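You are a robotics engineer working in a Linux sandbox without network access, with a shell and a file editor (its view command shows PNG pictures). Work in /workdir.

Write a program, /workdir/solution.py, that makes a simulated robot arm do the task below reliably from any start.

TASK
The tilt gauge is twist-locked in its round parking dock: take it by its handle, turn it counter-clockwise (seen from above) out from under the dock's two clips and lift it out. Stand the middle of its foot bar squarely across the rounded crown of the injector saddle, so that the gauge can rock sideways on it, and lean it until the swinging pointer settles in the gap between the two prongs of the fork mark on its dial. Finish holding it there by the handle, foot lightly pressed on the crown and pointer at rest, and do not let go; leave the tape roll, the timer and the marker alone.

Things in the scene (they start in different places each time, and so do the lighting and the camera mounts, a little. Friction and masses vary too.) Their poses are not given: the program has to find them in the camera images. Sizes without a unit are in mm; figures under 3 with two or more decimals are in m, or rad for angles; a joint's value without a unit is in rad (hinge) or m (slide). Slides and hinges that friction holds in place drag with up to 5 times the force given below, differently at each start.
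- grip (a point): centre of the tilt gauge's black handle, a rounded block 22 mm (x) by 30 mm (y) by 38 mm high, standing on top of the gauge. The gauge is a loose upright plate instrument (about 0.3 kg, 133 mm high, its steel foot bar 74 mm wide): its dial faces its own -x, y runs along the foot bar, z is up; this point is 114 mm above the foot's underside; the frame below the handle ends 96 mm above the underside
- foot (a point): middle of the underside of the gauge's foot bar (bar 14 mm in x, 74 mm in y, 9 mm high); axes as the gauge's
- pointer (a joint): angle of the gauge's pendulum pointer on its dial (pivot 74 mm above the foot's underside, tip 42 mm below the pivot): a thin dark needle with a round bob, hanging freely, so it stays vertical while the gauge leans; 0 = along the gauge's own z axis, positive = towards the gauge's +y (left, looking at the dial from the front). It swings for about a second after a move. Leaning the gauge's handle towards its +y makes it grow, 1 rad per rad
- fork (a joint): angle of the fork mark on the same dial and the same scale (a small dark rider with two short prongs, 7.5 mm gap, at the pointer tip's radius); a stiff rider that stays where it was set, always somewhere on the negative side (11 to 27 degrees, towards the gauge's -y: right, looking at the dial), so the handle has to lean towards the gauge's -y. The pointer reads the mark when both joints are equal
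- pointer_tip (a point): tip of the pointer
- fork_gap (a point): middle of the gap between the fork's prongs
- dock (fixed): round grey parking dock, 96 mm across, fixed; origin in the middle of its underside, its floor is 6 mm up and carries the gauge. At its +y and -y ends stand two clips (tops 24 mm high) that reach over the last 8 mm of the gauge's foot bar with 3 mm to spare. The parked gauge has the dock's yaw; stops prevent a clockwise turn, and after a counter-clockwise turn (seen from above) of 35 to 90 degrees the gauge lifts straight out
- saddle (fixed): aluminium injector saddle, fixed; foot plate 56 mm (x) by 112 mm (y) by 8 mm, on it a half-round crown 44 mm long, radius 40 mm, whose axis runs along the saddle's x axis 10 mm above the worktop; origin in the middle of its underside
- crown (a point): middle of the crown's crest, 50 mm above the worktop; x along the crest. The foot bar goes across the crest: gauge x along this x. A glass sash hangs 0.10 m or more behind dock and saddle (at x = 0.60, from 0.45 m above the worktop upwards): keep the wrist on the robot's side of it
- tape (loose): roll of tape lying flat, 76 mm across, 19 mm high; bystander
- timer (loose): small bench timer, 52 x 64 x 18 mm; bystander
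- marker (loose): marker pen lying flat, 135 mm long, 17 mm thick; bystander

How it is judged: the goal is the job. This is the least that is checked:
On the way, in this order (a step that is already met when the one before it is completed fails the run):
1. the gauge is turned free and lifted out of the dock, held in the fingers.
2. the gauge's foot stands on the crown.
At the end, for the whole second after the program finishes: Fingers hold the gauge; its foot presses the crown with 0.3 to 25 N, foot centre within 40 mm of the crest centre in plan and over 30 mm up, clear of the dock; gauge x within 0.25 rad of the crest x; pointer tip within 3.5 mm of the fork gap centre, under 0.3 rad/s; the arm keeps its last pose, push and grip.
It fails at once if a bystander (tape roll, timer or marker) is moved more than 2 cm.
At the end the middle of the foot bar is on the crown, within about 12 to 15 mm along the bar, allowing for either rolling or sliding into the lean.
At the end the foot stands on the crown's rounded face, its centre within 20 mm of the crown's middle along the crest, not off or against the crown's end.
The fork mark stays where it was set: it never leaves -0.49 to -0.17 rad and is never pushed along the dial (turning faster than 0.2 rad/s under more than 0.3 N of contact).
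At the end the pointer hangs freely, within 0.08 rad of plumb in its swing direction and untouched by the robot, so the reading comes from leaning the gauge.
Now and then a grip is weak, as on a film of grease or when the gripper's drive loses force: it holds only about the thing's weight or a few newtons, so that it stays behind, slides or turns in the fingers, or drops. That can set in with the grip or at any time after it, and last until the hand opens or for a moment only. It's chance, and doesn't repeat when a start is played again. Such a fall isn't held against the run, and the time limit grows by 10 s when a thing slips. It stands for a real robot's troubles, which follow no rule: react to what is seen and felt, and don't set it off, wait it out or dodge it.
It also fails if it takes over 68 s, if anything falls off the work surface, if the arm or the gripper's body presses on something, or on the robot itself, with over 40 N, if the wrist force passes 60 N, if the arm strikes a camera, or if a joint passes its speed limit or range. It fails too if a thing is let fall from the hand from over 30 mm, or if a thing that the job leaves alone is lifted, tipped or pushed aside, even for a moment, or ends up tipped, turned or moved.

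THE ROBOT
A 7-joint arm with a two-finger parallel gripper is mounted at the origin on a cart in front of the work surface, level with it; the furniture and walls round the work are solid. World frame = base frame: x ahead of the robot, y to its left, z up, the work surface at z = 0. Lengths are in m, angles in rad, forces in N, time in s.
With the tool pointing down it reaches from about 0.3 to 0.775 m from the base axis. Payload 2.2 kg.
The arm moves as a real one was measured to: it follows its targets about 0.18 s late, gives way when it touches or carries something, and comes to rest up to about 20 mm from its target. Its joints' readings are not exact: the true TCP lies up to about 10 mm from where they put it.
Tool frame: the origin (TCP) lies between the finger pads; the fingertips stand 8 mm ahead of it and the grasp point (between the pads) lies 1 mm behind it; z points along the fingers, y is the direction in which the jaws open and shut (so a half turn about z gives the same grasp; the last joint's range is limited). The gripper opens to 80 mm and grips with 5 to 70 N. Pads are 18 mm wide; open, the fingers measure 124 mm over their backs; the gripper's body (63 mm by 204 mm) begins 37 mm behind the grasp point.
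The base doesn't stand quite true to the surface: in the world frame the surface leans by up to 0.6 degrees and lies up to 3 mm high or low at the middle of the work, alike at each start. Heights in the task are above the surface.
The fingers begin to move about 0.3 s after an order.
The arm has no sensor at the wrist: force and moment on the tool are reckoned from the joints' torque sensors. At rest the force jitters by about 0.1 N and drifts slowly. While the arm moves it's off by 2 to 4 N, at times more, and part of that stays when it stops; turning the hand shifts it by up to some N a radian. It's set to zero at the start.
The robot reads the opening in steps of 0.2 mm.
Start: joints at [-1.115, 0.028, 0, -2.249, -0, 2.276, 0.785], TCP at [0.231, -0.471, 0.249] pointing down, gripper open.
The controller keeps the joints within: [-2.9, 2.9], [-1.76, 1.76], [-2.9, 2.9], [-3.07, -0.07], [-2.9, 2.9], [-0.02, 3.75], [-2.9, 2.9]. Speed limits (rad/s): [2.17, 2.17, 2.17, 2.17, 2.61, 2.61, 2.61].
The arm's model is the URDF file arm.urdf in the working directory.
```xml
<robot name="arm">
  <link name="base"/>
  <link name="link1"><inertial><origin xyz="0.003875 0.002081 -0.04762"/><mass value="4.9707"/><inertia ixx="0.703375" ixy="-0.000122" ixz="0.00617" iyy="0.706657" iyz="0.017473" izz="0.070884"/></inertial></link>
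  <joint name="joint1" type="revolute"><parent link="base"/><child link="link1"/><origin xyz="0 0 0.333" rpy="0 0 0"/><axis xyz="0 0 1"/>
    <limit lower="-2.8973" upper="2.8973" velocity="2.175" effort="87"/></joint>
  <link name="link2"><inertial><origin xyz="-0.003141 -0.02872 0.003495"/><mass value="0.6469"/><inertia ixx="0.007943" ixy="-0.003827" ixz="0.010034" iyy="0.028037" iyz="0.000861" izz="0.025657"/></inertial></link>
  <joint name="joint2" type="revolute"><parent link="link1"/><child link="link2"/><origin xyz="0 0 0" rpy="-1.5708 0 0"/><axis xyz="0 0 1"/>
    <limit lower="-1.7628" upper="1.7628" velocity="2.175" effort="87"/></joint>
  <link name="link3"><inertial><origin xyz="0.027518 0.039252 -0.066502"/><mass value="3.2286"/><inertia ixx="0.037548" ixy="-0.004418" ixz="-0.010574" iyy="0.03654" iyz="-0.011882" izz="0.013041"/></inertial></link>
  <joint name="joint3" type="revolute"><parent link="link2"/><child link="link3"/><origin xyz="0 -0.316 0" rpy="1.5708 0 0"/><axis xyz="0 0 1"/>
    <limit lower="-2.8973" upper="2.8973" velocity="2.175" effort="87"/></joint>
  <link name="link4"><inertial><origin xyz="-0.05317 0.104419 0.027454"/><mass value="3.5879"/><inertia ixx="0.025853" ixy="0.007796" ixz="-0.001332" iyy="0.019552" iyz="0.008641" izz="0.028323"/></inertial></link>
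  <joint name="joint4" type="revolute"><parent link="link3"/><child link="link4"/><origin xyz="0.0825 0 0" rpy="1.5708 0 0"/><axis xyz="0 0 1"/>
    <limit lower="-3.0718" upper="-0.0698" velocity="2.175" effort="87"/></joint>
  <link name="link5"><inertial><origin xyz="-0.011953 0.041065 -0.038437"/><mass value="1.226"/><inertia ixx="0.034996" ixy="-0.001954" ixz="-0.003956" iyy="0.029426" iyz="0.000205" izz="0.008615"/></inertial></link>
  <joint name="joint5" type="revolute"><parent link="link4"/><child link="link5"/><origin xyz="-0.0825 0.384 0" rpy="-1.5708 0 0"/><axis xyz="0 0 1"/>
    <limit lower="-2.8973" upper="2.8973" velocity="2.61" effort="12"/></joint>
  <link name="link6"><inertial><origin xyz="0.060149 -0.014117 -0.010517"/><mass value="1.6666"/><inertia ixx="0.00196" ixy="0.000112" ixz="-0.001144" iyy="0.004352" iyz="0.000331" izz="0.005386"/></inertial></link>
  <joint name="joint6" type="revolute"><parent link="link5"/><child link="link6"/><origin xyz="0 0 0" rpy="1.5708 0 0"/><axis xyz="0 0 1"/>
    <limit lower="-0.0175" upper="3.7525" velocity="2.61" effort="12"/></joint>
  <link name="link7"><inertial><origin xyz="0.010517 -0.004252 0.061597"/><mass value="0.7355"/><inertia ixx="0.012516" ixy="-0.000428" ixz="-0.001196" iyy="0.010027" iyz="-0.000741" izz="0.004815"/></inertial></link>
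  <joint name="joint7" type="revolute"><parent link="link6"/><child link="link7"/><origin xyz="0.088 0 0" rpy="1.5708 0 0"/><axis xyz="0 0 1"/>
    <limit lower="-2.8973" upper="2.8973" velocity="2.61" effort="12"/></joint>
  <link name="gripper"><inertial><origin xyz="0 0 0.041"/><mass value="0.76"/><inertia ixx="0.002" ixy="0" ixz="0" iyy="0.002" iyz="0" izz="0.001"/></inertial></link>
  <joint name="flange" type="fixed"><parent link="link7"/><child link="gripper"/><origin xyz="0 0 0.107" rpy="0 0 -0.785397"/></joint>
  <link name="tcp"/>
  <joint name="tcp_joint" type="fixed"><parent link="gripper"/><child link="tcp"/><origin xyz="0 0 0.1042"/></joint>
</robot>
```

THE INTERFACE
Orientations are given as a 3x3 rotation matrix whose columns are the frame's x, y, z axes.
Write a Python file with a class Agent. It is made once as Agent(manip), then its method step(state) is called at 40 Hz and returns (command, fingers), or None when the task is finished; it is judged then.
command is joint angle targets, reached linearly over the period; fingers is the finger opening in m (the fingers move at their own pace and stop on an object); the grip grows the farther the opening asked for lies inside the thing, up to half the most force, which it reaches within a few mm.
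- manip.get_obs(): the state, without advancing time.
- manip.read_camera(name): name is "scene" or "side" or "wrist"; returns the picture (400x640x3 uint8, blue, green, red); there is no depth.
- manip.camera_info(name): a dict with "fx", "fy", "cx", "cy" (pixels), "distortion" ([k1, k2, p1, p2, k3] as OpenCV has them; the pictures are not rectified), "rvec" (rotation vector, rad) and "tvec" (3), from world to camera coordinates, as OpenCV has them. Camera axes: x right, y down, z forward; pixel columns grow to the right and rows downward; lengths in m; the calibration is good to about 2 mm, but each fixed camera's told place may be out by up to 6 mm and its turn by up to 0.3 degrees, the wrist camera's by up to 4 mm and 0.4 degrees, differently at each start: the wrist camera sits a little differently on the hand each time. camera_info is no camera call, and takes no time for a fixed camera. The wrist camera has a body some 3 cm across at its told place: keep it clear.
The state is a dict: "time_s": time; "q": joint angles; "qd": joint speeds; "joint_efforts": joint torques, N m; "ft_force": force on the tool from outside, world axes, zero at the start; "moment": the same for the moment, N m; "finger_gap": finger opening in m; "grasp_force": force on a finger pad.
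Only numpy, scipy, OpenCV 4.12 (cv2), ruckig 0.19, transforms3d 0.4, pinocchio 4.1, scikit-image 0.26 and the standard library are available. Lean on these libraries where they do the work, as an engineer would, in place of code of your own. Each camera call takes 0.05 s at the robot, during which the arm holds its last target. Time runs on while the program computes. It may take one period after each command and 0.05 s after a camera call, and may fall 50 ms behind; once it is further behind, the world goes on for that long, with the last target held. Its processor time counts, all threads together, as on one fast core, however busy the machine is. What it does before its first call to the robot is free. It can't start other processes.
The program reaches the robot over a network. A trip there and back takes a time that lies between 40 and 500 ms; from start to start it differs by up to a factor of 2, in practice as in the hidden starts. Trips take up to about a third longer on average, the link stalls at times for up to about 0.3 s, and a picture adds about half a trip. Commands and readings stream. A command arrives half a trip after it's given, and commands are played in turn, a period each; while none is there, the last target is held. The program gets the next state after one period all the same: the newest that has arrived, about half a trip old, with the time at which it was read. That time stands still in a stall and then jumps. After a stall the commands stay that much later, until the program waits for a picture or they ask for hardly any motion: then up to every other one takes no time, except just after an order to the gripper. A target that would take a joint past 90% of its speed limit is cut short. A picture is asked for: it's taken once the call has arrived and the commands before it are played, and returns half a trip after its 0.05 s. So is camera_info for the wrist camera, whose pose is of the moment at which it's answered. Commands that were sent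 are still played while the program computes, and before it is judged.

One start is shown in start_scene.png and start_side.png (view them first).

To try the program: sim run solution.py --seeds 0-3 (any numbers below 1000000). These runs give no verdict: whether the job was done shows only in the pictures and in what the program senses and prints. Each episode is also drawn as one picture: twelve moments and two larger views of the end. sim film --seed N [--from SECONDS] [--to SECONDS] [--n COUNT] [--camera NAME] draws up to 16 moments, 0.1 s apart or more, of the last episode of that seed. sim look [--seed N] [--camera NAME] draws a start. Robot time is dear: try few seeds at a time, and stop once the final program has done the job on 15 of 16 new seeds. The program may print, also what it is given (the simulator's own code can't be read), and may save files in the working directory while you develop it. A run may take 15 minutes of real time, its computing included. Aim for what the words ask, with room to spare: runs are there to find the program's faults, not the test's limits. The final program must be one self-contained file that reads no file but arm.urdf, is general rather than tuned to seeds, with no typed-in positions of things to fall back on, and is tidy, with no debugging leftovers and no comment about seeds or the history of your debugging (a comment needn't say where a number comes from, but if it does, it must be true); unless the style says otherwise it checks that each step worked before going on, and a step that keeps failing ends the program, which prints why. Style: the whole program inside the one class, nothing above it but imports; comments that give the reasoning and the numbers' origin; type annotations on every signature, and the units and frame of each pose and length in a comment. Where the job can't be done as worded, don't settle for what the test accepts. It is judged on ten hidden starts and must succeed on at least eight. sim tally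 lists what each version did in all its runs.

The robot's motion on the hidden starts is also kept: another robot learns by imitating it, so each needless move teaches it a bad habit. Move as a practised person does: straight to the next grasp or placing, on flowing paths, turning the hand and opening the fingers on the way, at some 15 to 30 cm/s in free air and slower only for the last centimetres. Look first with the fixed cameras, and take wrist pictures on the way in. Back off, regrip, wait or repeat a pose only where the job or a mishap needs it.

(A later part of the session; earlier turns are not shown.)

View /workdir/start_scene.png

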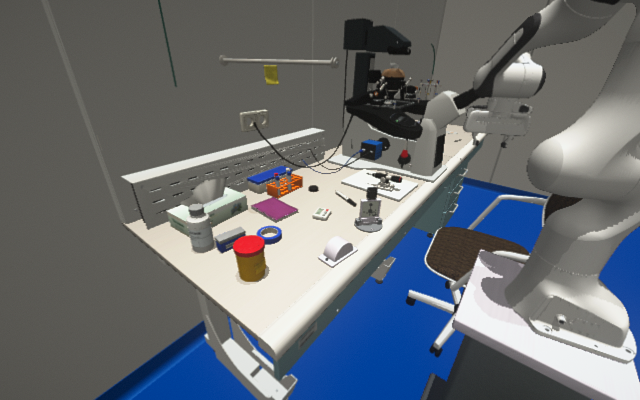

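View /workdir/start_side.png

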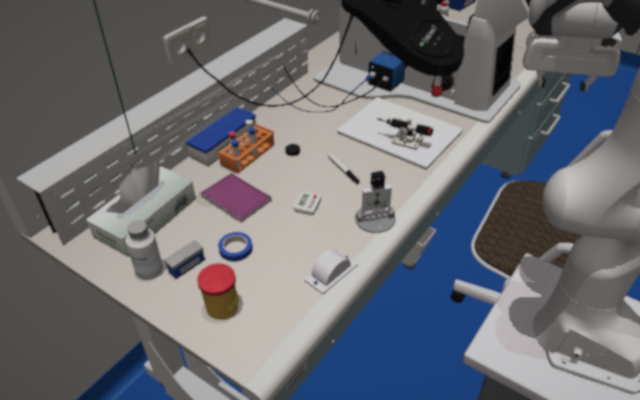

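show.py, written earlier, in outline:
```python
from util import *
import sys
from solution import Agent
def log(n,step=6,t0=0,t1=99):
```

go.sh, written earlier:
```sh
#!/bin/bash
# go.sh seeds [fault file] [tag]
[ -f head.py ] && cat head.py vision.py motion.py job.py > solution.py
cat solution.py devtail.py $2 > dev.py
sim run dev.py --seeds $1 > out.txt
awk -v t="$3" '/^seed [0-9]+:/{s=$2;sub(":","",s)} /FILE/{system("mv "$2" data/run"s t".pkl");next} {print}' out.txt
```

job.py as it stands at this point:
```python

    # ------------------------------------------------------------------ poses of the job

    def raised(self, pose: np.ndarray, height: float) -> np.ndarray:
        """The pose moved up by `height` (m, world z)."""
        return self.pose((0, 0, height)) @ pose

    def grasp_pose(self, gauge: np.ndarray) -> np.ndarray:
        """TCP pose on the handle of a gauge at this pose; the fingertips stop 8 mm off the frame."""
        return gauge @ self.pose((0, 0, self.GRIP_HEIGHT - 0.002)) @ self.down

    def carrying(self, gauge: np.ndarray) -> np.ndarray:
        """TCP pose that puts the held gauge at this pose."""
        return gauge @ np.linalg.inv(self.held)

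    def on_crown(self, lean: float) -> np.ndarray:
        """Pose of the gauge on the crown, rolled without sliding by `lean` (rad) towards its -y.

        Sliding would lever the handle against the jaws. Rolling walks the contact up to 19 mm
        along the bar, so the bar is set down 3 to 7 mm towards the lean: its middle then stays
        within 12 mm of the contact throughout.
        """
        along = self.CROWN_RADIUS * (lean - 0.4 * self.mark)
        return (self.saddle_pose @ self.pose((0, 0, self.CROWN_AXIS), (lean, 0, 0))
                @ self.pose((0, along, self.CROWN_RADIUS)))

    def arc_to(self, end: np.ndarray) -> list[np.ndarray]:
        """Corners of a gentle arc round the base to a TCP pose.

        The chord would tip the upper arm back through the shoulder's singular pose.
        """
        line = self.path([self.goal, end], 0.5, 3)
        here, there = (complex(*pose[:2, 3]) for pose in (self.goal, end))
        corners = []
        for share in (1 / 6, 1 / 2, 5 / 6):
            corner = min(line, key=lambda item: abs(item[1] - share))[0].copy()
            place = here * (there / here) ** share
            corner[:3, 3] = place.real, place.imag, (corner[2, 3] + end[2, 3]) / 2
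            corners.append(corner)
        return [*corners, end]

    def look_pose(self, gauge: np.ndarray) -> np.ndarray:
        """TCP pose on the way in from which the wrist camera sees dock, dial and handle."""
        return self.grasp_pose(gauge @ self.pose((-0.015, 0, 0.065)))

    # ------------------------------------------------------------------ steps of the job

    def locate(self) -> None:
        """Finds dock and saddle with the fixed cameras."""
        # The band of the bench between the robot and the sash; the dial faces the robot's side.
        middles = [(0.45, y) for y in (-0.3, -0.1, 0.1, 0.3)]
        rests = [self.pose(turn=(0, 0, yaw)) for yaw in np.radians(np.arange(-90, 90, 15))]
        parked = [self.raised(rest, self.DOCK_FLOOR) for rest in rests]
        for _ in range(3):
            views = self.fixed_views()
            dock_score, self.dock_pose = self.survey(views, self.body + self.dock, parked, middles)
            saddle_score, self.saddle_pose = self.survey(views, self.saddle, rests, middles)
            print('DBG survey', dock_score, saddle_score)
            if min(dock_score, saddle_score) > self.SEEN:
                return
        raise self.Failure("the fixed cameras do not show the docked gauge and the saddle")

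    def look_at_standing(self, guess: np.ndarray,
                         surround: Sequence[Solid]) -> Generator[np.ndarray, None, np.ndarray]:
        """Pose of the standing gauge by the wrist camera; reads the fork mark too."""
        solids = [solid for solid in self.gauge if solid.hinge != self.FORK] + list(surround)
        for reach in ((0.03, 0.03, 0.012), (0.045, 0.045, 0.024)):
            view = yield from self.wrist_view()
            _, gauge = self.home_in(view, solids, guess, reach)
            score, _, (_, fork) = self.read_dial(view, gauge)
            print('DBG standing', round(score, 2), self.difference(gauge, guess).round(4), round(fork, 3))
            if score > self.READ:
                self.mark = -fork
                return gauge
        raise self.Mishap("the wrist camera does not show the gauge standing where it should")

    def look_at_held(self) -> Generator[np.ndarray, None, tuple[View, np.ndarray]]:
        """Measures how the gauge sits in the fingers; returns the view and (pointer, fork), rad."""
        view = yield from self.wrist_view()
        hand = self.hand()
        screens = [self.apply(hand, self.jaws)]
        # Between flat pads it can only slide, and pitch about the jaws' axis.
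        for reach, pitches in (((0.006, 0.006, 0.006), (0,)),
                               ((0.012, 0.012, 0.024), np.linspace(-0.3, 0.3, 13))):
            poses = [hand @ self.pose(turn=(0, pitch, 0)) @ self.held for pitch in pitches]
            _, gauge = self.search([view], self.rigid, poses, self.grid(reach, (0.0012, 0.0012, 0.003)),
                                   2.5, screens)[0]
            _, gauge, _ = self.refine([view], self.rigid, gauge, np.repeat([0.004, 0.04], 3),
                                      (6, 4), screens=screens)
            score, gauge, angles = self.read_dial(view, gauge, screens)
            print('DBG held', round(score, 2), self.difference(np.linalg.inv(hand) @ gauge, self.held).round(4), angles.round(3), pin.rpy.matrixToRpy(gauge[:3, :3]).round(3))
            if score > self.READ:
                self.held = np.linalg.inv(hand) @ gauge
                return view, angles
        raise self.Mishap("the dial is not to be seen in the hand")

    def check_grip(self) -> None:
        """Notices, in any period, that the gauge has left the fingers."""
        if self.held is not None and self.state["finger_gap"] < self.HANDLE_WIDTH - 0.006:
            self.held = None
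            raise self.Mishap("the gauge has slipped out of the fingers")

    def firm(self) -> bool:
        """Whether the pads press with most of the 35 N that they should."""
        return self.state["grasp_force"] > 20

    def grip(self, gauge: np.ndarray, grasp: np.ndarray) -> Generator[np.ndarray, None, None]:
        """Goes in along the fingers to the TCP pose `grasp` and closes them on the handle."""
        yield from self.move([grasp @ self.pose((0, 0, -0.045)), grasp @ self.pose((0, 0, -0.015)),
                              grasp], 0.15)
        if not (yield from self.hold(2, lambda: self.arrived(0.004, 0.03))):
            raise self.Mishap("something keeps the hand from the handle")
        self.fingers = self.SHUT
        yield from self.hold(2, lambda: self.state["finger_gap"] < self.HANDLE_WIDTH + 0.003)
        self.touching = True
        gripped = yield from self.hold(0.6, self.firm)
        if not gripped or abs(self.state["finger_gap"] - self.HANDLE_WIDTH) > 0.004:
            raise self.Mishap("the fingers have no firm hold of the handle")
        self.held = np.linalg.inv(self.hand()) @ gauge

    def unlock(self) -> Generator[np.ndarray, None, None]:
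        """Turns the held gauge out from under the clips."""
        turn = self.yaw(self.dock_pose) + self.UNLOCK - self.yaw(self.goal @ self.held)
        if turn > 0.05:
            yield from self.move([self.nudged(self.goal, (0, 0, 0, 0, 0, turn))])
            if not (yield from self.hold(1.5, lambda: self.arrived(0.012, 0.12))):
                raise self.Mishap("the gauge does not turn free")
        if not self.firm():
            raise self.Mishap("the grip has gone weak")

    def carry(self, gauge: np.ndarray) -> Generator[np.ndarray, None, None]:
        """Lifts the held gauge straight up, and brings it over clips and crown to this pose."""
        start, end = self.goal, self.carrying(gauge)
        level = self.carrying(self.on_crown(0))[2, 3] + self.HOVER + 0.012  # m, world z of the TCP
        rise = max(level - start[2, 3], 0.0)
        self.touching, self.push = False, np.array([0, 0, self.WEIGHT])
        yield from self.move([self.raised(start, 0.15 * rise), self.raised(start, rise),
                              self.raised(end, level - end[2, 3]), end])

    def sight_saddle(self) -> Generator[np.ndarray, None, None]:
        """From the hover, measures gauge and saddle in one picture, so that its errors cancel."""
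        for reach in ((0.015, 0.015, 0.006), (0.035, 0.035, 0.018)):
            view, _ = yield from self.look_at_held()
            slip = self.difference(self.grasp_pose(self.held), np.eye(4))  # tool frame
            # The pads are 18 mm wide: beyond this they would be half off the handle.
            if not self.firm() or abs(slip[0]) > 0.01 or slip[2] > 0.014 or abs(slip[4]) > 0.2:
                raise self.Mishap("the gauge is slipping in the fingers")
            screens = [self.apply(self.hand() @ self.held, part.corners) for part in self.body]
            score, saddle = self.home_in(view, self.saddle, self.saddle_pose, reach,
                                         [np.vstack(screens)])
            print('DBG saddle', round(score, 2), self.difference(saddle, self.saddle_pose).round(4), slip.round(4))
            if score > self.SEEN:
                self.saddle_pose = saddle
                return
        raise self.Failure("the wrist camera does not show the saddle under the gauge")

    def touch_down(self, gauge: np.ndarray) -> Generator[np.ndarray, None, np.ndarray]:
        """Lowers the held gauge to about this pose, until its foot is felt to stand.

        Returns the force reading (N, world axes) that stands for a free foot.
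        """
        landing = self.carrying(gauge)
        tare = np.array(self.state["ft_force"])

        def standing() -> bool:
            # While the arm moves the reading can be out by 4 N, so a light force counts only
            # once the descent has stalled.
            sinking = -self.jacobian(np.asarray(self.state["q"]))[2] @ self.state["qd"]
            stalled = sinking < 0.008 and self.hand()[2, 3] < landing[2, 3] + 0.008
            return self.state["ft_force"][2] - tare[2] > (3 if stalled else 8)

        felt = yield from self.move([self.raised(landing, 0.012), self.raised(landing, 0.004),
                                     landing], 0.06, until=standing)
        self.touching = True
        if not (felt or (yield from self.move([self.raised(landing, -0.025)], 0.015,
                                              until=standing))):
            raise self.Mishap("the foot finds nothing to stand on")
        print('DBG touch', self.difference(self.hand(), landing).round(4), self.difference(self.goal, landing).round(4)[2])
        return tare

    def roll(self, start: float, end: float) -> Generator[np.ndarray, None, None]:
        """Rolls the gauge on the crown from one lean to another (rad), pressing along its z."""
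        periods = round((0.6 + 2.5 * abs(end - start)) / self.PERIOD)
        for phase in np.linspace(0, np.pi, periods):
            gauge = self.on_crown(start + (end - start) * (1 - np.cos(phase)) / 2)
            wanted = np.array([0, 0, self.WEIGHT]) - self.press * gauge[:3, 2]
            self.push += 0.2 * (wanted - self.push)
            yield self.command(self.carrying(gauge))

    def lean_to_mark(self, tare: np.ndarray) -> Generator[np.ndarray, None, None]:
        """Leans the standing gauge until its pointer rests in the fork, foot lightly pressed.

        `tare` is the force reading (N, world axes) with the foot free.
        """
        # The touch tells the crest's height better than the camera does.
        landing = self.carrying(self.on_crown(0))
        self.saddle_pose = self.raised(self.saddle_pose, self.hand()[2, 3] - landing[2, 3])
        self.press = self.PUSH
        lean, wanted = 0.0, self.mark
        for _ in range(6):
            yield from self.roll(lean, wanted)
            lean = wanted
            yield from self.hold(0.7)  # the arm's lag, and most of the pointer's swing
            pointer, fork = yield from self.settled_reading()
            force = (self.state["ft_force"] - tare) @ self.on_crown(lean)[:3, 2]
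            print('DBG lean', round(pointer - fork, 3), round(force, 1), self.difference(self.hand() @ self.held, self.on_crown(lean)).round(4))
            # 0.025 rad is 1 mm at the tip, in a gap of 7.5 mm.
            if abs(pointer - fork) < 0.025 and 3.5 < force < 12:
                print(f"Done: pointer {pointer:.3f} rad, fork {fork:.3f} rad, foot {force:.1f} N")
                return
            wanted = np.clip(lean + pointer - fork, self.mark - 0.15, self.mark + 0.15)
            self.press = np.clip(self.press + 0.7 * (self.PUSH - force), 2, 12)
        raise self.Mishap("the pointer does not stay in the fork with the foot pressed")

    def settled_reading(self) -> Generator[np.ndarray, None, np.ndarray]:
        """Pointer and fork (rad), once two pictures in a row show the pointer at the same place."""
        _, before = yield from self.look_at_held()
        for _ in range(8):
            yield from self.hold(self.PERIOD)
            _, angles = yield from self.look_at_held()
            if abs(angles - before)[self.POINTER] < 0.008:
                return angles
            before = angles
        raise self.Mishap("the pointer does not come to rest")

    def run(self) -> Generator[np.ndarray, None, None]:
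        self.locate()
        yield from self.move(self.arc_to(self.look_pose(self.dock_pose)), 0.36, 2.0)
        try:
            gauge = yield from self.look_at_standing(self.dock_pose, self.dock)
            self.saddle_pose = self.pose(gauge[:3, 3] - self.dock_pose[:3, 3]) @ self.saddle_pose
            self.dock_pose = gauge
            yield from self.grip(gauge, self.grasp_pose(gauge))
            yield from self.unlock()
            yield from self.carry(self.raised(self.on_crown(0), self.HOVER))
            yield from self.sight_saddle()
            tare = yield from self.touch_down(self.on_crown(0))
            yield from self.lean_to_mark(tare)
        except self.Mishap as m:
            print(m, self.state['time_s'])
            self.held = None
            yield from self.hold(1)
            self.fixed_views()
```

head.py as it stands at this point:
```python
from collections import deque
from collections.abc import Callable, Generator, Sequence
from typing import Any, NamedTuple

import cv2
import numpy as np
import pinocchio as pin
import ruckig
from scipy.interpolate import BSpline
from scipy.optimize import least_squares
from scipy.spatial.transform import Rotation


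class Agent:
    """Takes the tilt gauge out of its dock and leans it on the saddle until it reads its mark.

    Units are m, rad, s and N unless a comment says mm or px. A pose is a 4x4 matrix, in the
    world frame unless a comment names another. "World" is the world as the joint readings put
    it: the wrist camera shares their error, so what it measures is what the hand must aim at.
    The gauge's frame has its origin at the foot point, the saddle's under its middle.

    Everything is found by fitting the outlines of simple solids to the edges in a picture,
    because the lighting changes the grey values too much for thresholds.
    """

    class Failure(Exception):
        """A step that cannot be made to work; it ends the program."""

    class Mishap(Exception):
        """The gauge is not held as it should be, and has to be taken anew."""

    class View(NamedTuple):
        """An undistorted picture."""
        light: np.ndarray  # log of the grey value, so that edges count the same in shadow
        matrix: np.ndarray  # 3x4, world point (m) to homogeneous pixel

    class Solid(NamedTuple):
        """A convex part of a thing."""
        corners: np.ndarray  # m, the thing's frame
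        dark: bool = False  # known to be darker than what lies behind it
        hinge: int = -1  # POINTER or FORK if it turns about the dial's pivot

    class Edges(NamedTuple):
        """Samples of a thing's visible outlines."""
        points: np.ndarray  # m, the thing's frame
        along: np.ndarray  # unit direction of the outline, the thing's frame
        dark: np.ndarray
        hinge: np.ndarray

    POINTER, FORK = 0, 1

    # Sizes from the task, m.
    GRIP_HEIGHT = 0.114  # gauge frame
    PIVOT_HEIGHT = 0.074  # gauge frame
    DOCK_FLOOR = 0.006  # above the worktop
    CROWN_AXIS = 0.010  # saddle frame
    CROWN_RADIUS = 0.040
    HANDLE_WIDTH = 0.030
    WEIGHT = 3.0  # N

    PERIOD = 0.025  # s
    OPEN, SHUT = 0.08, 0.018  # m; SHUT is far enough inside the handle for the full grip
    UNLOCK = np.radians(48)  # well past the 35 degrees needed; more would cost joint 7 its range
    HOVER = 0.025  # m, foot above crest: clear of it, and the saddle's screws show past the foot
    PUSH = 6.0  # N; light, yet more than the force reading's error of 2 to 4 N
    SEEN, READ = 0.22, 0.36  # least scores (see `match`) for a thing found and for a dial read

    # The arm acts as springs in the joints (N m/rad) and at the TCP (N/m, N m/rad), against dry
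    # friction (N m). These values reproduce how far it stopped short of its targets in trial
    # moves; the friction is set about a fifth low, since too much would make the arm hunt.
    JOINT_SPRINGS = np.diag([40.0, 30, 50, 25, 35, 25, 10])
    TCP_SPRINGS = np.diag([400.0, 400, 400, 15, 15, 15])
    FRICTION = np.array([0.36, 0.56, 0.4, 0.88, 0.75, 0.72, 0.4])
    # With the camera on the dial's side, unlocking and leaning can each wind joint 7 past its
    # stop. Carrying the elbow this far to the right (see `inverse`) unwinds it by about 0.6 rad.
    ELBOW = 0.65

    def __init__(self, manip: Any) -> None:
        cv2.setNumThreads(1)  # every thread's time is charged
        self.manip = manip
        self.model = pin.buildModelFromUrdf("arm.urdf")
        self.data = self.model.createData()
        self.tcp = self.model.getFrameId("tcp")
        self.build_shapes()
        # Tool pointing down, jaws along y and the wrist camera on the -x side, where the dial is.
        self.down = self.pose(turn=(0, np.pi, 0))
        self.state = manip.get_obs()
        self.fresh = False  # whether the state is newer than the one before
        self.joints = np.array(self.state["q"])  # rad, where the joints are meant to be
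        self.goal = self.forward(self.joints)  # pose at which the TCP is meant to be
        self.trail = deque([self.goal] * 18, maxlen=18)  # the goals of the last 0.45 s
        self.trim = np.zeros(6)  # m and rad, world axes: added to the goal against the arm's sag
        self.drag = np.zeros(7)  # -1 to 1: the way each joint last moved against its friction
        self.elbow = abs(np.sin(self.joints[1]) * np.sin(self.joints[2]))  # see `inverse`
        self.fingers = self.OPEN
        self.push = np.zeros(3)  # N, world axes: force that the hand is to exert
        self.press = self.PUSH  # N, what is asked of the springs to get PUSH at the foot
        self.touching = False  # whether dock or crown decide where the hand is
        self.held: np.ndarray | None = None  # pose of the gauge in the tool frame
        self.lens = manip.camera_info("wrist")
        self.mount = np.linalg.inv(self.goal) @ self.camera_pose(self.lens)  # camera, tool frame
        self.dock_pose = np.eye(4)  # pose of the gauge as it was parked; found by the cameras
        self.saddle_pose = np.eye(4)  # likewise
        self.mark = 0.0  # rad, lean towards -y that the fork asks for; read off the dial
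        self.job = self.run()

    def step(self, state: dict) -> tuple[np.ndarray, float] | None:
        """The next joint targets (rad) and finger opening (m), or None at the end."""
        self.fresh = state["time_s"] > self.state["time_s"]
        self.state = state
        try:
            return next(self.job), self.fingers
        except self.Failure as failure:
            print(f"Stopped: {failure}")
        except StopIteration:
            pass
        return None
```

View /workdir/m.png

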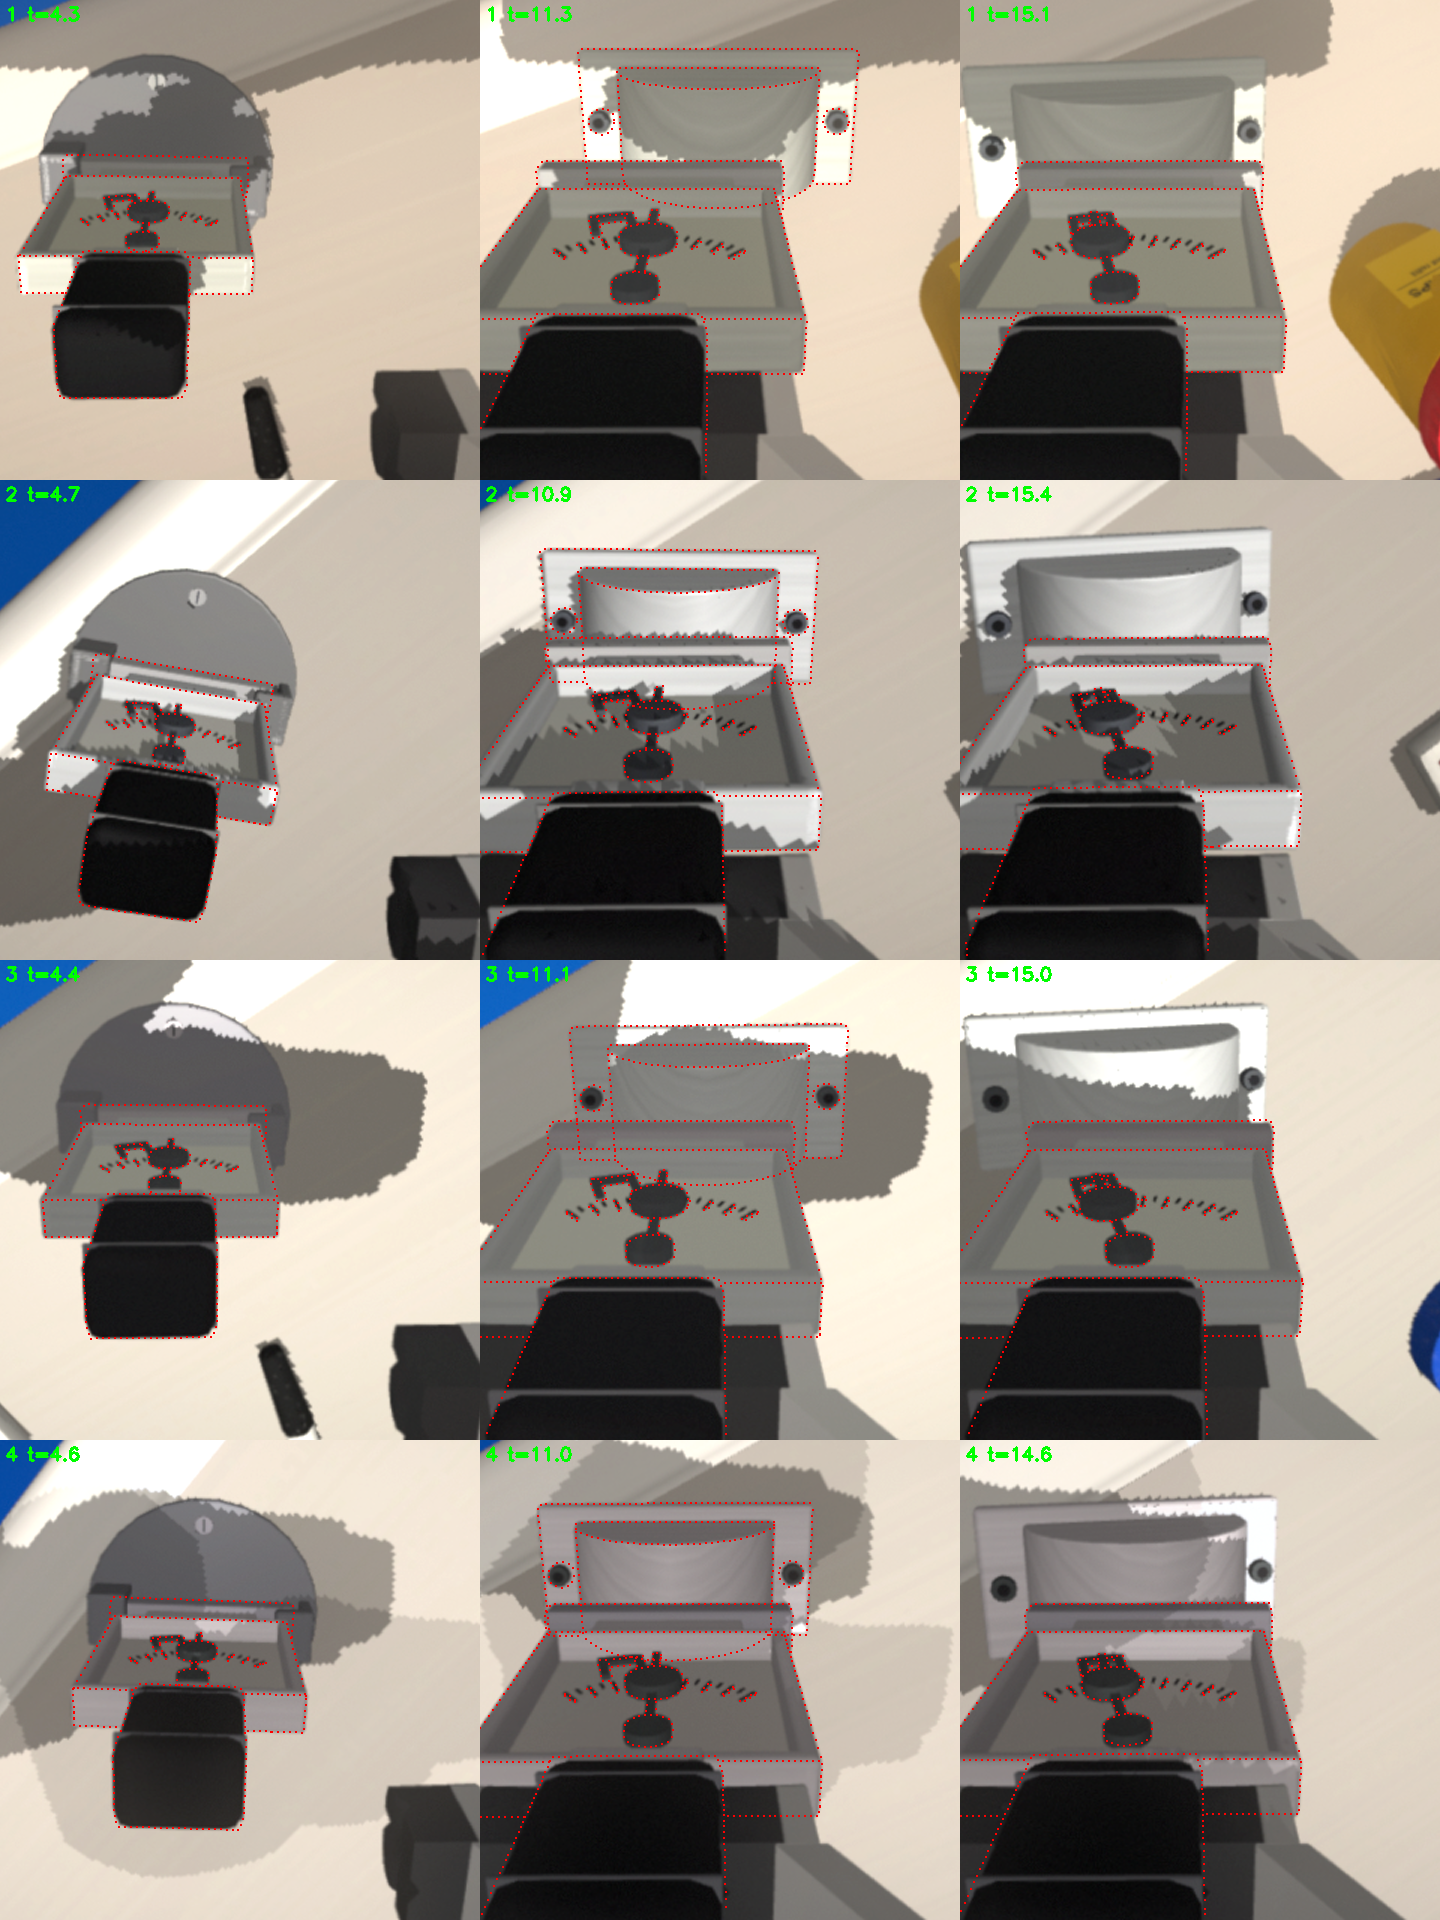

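```bash
cd /workdir; python - <<'E'
s=open('job.py').read()
def rep(a,b):
    global s
    assert a in s,a
    s=s.replace(a,b)
def sec(a,b,new):
    global s
    i=s.index(a);j=s.index(b,i) if b else len(s)
    s=s[:i]+new+s[j:]
sec('        # Between flat pads','    def check_grip','''        # Between flat pads it can only slide, and pitch about the jaws' axis. The wide search is
        # spent only when the near one fits poorly.
        fits = []
        for reach, pitches in (((0.006, 0.006, 0.006), (0,)),
                               ((0.012, 0.008, 0.024), np.linspace(-0.3, 0.3, 11))):
            poses = [hand @ self.pose(turn=(0, pitch, 0)) @ self.held for pitch in pitches]
            shifts = self.grid(reach, (0.0012, 0.0012, 0.003)) @ hand[:3, :3].T
            _, gauge = self.search([view], self.rigid, poses, shifts, 2.5, screens)[0]
            _, gauge, _ = self.refine([view], self.rigid, gauge, np.repeat([0.004, 0.04], 3),
                                      (6, 4), screens=screens)
            fits.append(self.read_dial(view, gauge, screens))
            if fits[-1][0] > self.READ + 0.08:
                break
        score, gauge, angles = max(fits, key=lambda fit: fit[0])
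        print('DBG held', len(fits), round(score, 2), self.difference(np.linalg.inv(hand) @ gauge, self.held).round(4), angles.round(3), pin.rpy.matrixToRpy(gauge[:3, :3]).round(3))
        if score < self.READ:
            raise self.Mishap("the dial is not to be seen in the hand")
        self.held = np.linalg.inv(hand) @ gauge
        return view, angles

    def look_at_saddle(self, view: View) -> np.ndarray:
        """Pose of the saddle in a view that also gave the held gauge's, so that errors cancel."""
        screen = self.apply(self.hand() @ self.held, np.vstack([part.corners for part in self.body]))
        for reach in ((0.015, 0.015, 0.006), (0.035, 0.035, 0.018)):
            score, saddle = self.home_in(view, self.saddle, self.saddle_pose, reach, [screen])
            print('DBG saddle', round(score, 2), self.difference(saddle, self.saddle_pose).round(4))
            if score > self.READ:
                return saddle
        if score > self.SEEN:
            return saddle
        raise self.Mishap("the wrist camera does not show the saddle under the gauge")

''')
rep('''    def grip(self''','''    def blocked(self) -> Callable[[], bool]:
        """A test for whether the force on the hand has changed from now by more than drift can."""
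        before = np.array(self.state["ft_force"])
        return lambda: np.linalg.norm(self.state["ft_force"] - before) > 18

    def grip(self''')
sec('        yield from self.move([grasp @','        self.fingers = self.SHUT','''        way = [grasp @ self.pose((0, 0, -short)) for short in (0.05, 0.02, 0)]
        if ((yield from self.move(way, 0.15, until=self.blocked()))
                or not (yield from self.hold(2, lambda: self.arrived(0.004, 0.03)))):
            raise self.Mishap("something keeps the hand from the handle")
''')
sec('        yield from self.move([self.raised(start, 0.15','    def touch_down','''        way = [self.raised(start, 0.15 * rise), self.raised(start, rise),
               self.raised(end, level - end[2, 3]), end]
        if (yield from self.move(way, until=self.blocked())):
            self.goal = self.hand()  # stop pulling
            raise self.Mishap("the gauge is caught on something")

''')
rep('landing[2, 3] + 0.008','landing[2, 3] + 0.012')
sec('        # The touch tells','    def settled_reading','''        if self.hand()[2, 3] < self.carrying(self.on_crown(0))[2, 3] - 0.005:
            yield from self.look_at_held()  # a hand this low means that the handle slid up in it
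        self.press = self.PUSH
        lean, wanted = 0.0, self.mark
        for _ in range(6):
            # The standing foot tells the crown's height better than the camera does.
            planned = self.on_crown(lean)
            high = (np.linalg.inv(planned) @ self.hand() @ self.held)[2, 3]
            self.saddle_pose = self.pose(high * planned[:3, 2]) @ self.saddle_pose
            yield from self.roll(lean, wanted)
            lean = wanted
            yield from self.hold(0.7)  # the arm's lag, and most of the pointer's swing
            view, (pointer, fork) = yield from self.settled_reading()
            force = (self.state["ft_force"] - tare) @ self.on_crown(lean)[:3, 2]
            print('DBG lean', round(pointer - fork, 3), round(force, 1), self.difference(self.hand() @ self.held, self.on_crown(lean)).round(4))
            # 0.025 rad is 1 mm at the tip, in a gap of 7.5 mm.
            if abs(pointer - fork) < 0.025 and 3 < force < 13:
                self.check_footing(view, lean)
                print(f"Done: pointer {pointer:.3f} rad, fork {fork:.3f} rad, foot {force:.1f} N, "
                      f"grip {self.state['grasp_force']:.0f} N")
                return
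            wanted = np.clip(lean + pointer - fork, self.mark - 0.15, self.mark + 0.15)
            self.press = np.clip(self.press + 0.7 * (self.PUSH - force), 2, 12)
        raise self.Mishap("the pointer does not stay in the fork with the foot pressed")

    def check_footing(self, view: View, lean: float) -> None:
        """Confirms in a wrist view that the foot, at this lean (rad), is where it was planned."""
        planned = np.linalg.inv(self.saddle_pose) @ self.on_crown(lean)  # saddle frame
        seen = np.linalg.inv(self.look_at_saddle(view)) @ self.hand() @ self.held  # likewise
        miss = abs(self.difference(np.linalg.inv(planned) @ seen, np.eye(4)))  # gauge frame
        print('DBG footing', self.difference(np.linalg.inv(planned) @ seen, np.eye(4)).round(4), seen[:3, 3].round(4))
        if miss[0] > 0.012 or miss[1] > 0.008 or miss[5] > 0.15:
            raise self.Mishap("the foot does not stand squarely on the middle of the crown")

''')
rep('''    def settled_reading(self) -> Generator[np.ndarray, None, np.ndarray]:
        """Pointer and fork (rad), once two pictures in a row show the pointer at the same place."""''','''    def settled_reading(self) -> Generator[np.ndarray, None, tuple[View, np.ndarray]]:
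        """View and (pointer, fork) in rad, once two pictures show pointer and gauge at rest."""''')
rep('''            _, angles = yield from self.look_at_held()
            if abs(angles - before)[self.POINTER] < 0.008:
                return angles''','''            held = self.held
            view, angles = yield from self.look_at_held()
            creep = np.linalg.norm(self.held[:3, 3] - held[:3, 3])  # m, of the foot in the hand
            if abs(angles - before)[self.POINTER] < 0.008 and creep < 0.0015:
                return view, angles''')
sec('    def run(',None,'''    def let_go(self) -> Generator[np.ndarray, None, None]:
        """After a mishap, opens the hand and backs it off; a gauge in it is first stood safely.

        The gauge would not stay up on the crown, so it goes back into the dock, unlocked.
        """
        if self.held is not None:
            if np.linalg.norm((self.hand() @ self.held - self.stand)[:3, 3]) > 0.012:
                self.stand = self.dock_pose @ self.pose(turn=(0, 0, self.UNLOCK + 0.05))
                yield from self.carry(self.raised(self.stand, 0.035))
                yield from self.look_at_held()
                yield from self.touch_down(self.stand)
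            else:
                sink = (self.stand - self.goal @ self.held)[2, 3]
                yield from self.move([self.raised(self.goal, sink)], 0.06)
            self.stand = self.hand() @ self.held
        self.held, self.fingers, self.push = None, self.OPEN, np.zeros(3)
        yield from self.hold(1.5, lambda: self.state["finger_gap"] > 0.055)
        self.touching = False

    def run(self) -> Generator[np.ndarray, None, None]:
        """The whole job, as joint targets (rad) period by period."""
        self.locate()
        yield from self.move(self.arc_to(self.look_pose(self.dock_pose)), 0.36, 2.0)
        self.stand = yield from self.look_at_standing(self.dock_pose, self.dock)
        self.saddle_pose = self.pose((self.stand - self.dock_pose)[:3, 3]) @ self.saddle_pose
        self.dock_pose = self.stand
        for attempt in range(4):
            try:
                if attempt:
                    yield from self.let_go()
                    look = self.look_pose(self.stand)
                    yield from self.move([self.raised(self.goal, max(0, (look - self.goal)[2, 3])), look])
                    self.fixed_views()
                    self.stand = yield from self.look_at_standing(self.stand, [])
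                yield from self.grip(self.stand, self.grasp_pose(self.stand))
                yield from self.unlock()
                yield from self.carry(self.raised(self.on_crown(0), self.HOVER))
                view, _ = yield from self.look_at_held()
                self.saddle_pose = self.look_at_saddle(view)
                tare = yield from self.touch_down(self.on_crown(0))
                yield from self.lean_to_mark(tare)
                return
            except self.Mishap as mishap:
                print(f"At {self.state['time_s']:.1f} s {mishap}")
                if 'standing' in str(mishap): return
        raise self.Failure("the gauge could not be held and placed in four tries")
''')
rep('''        if turn > 0.05:
''','''        if turn > 0.05:
            self.stand = self.nudged(self.stand, (0, 0, 0, 0, 0, turn))
''')
open('job.py','w').write(s)
s=open('head.py').read()
rep('0.22, 0.36','0.22, 0.3');rep('PUSH = 6.0','PUSH = 7.0')
rep('        self.mark =','        self.stand = np.eye(4)  # pose in which the gauge last stood by itself\n        self.mark =')
open('head.py','w').write(s)
E
cat > fault.py <<'E'
# harness only: lets the gauge slip once, at a moment given in data/faults.txt
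_l=open('data/faults.txt').read().split(); _kind=_l[0]; open('data/faults.txt','w').write(' '.join(_l[1:]+_l[:1]))
def _fault(s,r):
    if not hasattr(s,'fn'): s.fn=0; print('FAULT',_kind)
    k,v,n=_kind.split(':'); v=float(v)
    if s.fn==0 and s.held is not None:
        g=(s.goal@s.held)[:3,3]; d=s.dock_pose[:3,3]; c=s.saddle_pose[:3,3]
        if k=='z' and g[2]-d[2]>v and not s.touching or k=='way' and np.linalg.norm((g-d)[:2])>v*np.linalg.norm((c-d)[:2]) or k=='lean' and s.touching and s.push[2]<v: s.fn=1
    if 0<s.fn<=int(n):
        s.fn+=1; return r[0],max(r[1],0.0315)
    return r
Agent.fault=_fault
E
for x in "5 z:-0.01:22" "6 way:0.35:20" "7 way:0.5:20" "8 way:0.99:20"; do set -- $x; echo $2 > data/faults.txt; ./go.sh $1 fault.py f; done
python -c "
from show import *
out=[]
for n in (5,6,7,8):
    o=pickle.load(open(f'data/run{n}f.pkl','rb'));out.append([p[1] for p in o['pics'] if p[0]=='side'][-1])
cv2.imwrite('m.png',np.vstack([np.hstack(out[:2]),np.hstack(out[2:])]))"
```

View /workdir/m.png

```text
seed 5: ran (23.61 s, 0.85 s of it while the program computed)
  peaks (forces smoothed over 0.04 s; joint_speed as a share of its limit): {'wrist_N': 7.62, 'joint_speed': 0.68}
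  printed:
    DBG survey 0.4667254090309143 0.500190019607544
    FAULT z:-0.01:22
    DBG standing 0.56 [-0.0052 -0.     -0.0011 -0.0054  0.004   0.0347] -0.203
    At 9.3 s the gauge has slipped out of the fingers
    DBG standing 0.6 [ 0.0028  0.0046 -0.0009  0.0011  0.0021 -0.0068] -0.205
    DBG held 1 0.54 [ 0.0009  0.0016 -0.0024  0.0016 -0.0091  0.0079] [ 0.004 -0.206] [-0.    -0.015 -0.613]
    DBG saddle 0.68 [ 0.0061  0.0014  0.0012 -0.0006 -0.0002  0.0103]
    DBG touch [-0.0012 -0.0005  0.0022  0.001   0.0035  0.0013] -0.0
    DBG held 1 0.5 [-0.0001 -0.0003 -0.0001  0.0023 -0.0017  0.0007] [-0.209 -0.203] [ 0.205 -0.001 -0.567]
    DBG held 1 0.51 [ 0.     -0.      0.      0.      0.0003  0.0001] [-0.208 -0.203] [ 0.205 -0.001 -0.567]
    DBG lean -0.004 9.2 [ 0.      0.0027  0.0006 -0.0004 -0.0004  0.0009]
    DBG saddle 0.64 [-0.0011  0.0007 -0.0039 -0.0001 -0.0002 -0.0027]
    DBG footing [-0.0002  0.0032  0.0039 -0.0001  0.0005  0.0036] [-0.0002 -0.001   0.0547]
    Done: pointer -0.208 rad, fork -0.203 rad, foot 9.2 N, grip 35 N
seed 5 drawn, picture: /workdir/pics/film_20_5.png
1 run
seed 6: ran (17.35 s, 0.97 s of it while the program computed)
  peaks (forces smoothed over 0.04 s; joint_speed as a share of its limit): {'wrist_N': 3.52, 'joint_speed': 0.45}
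  printed:
    DBG survey 0.5070261359214783 0.39093099534511566
    FAULT way:0.35:20
    DBG standing 0.56 [-0.     -0.0011  0.0051 -0.003  -0.001  -0.089 ] -0.205
    At 11.9 s the gauge has slipped out of the fingers
    DBG standing 0.06 [-0.0253  0.0041 -0.0123 -0.0003 -0.0014 -0.1792] -0.162
    DBG standing 0.08 [-0.0444 -0.0047 -0.001   0.     -0.0003 -0.1126] -0.204
    At 15.6 s the wrist camera does not show the gauge standing where it should
seed 6 drawn, picture: /workdir/pics/film_21_6.png
1 run
seed 7: ran (22.34 s, 1.15 s of it while the program computed)
  peaks (forces smoothed over 0.04 s; joint_speed as a share of its limit): {'wrist_N': 3.86, 'joint_speed': 0.89}
  printed:
    DBG survey 0.4908744841814041 0.4999338984489441
    FAULT way:0.5:20
    DBG standing 0.55 [ 0.0041 -0.0085  0.0015 -0.0051  0.0017  0.0166] -0.344
    At 8.0 s the grip has gone weak
    DBG standing 0.52 [-0.0001  0.0003 -0.0003  0.0014 -0.0004  0.0087] -0.346
    At 16.2 s the gauge has slipped out of the fingers
    DBG standing 0.07 [-0.0304  0.0022 -0.0102 -0.0005 -0.0005 -0.1156] -0.14
    DBG standing 0.06 [-0.0088  0.0122 -0.0199  0.0005  0.0011  0.2066] -0.37
    At 20.6 s the wrist camera does not show the gauge standing where it should
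seed 7 drawn, picture: /workdir/pics/film_22_7.png
1 run
seed 8: ran (26.25 s, 1.43 s of it while the program computed)
  peaks (forces smoothed over 0.04 s; joint_speed as a share of its limit): {'wrist_N': 3.97, 'joint_speed': 0.46}
  printed:
    DBG survey 0.4699327051639557 0.364336833357811
    FAULT way:0.99:20
    DBG standing 0.51 [ 0.0028  0.0043  0.0051  0.0033 -0.0047 -0.0023] -0.416
    At 10.1 s the grip has gone weak
    DBG standing 0.48 [-0.0051 -0.0024 -0.0055  0.0045 -0.0074  0.013 ] -0.426
    DBG held 2 0.09 [ 0.0307  0.0005  0.0216 -0.0035  0.152   0.0088] [-0.036 -0.338] [ 0.002  0.147 -0.378]
    At 19.5 s the dial is not to be seen in the hand
    At 19.5 s the gauge has slipped out of the fingers
    DBG standing 0.07 [-0.0307 -0.0075 -0.013  -0.0014  0.0015 -0.0784] -0.494
    DBG standing 0.11 [-0.0399 -0.0175  0.0179  0.0002  0.0004 -0.0815] -0.255
    At 24.5 s the wrist camera does not show the gauge standing where it should
seed 8 drawn, picture: /workdir/pics/film_23_8.png
1 run
```

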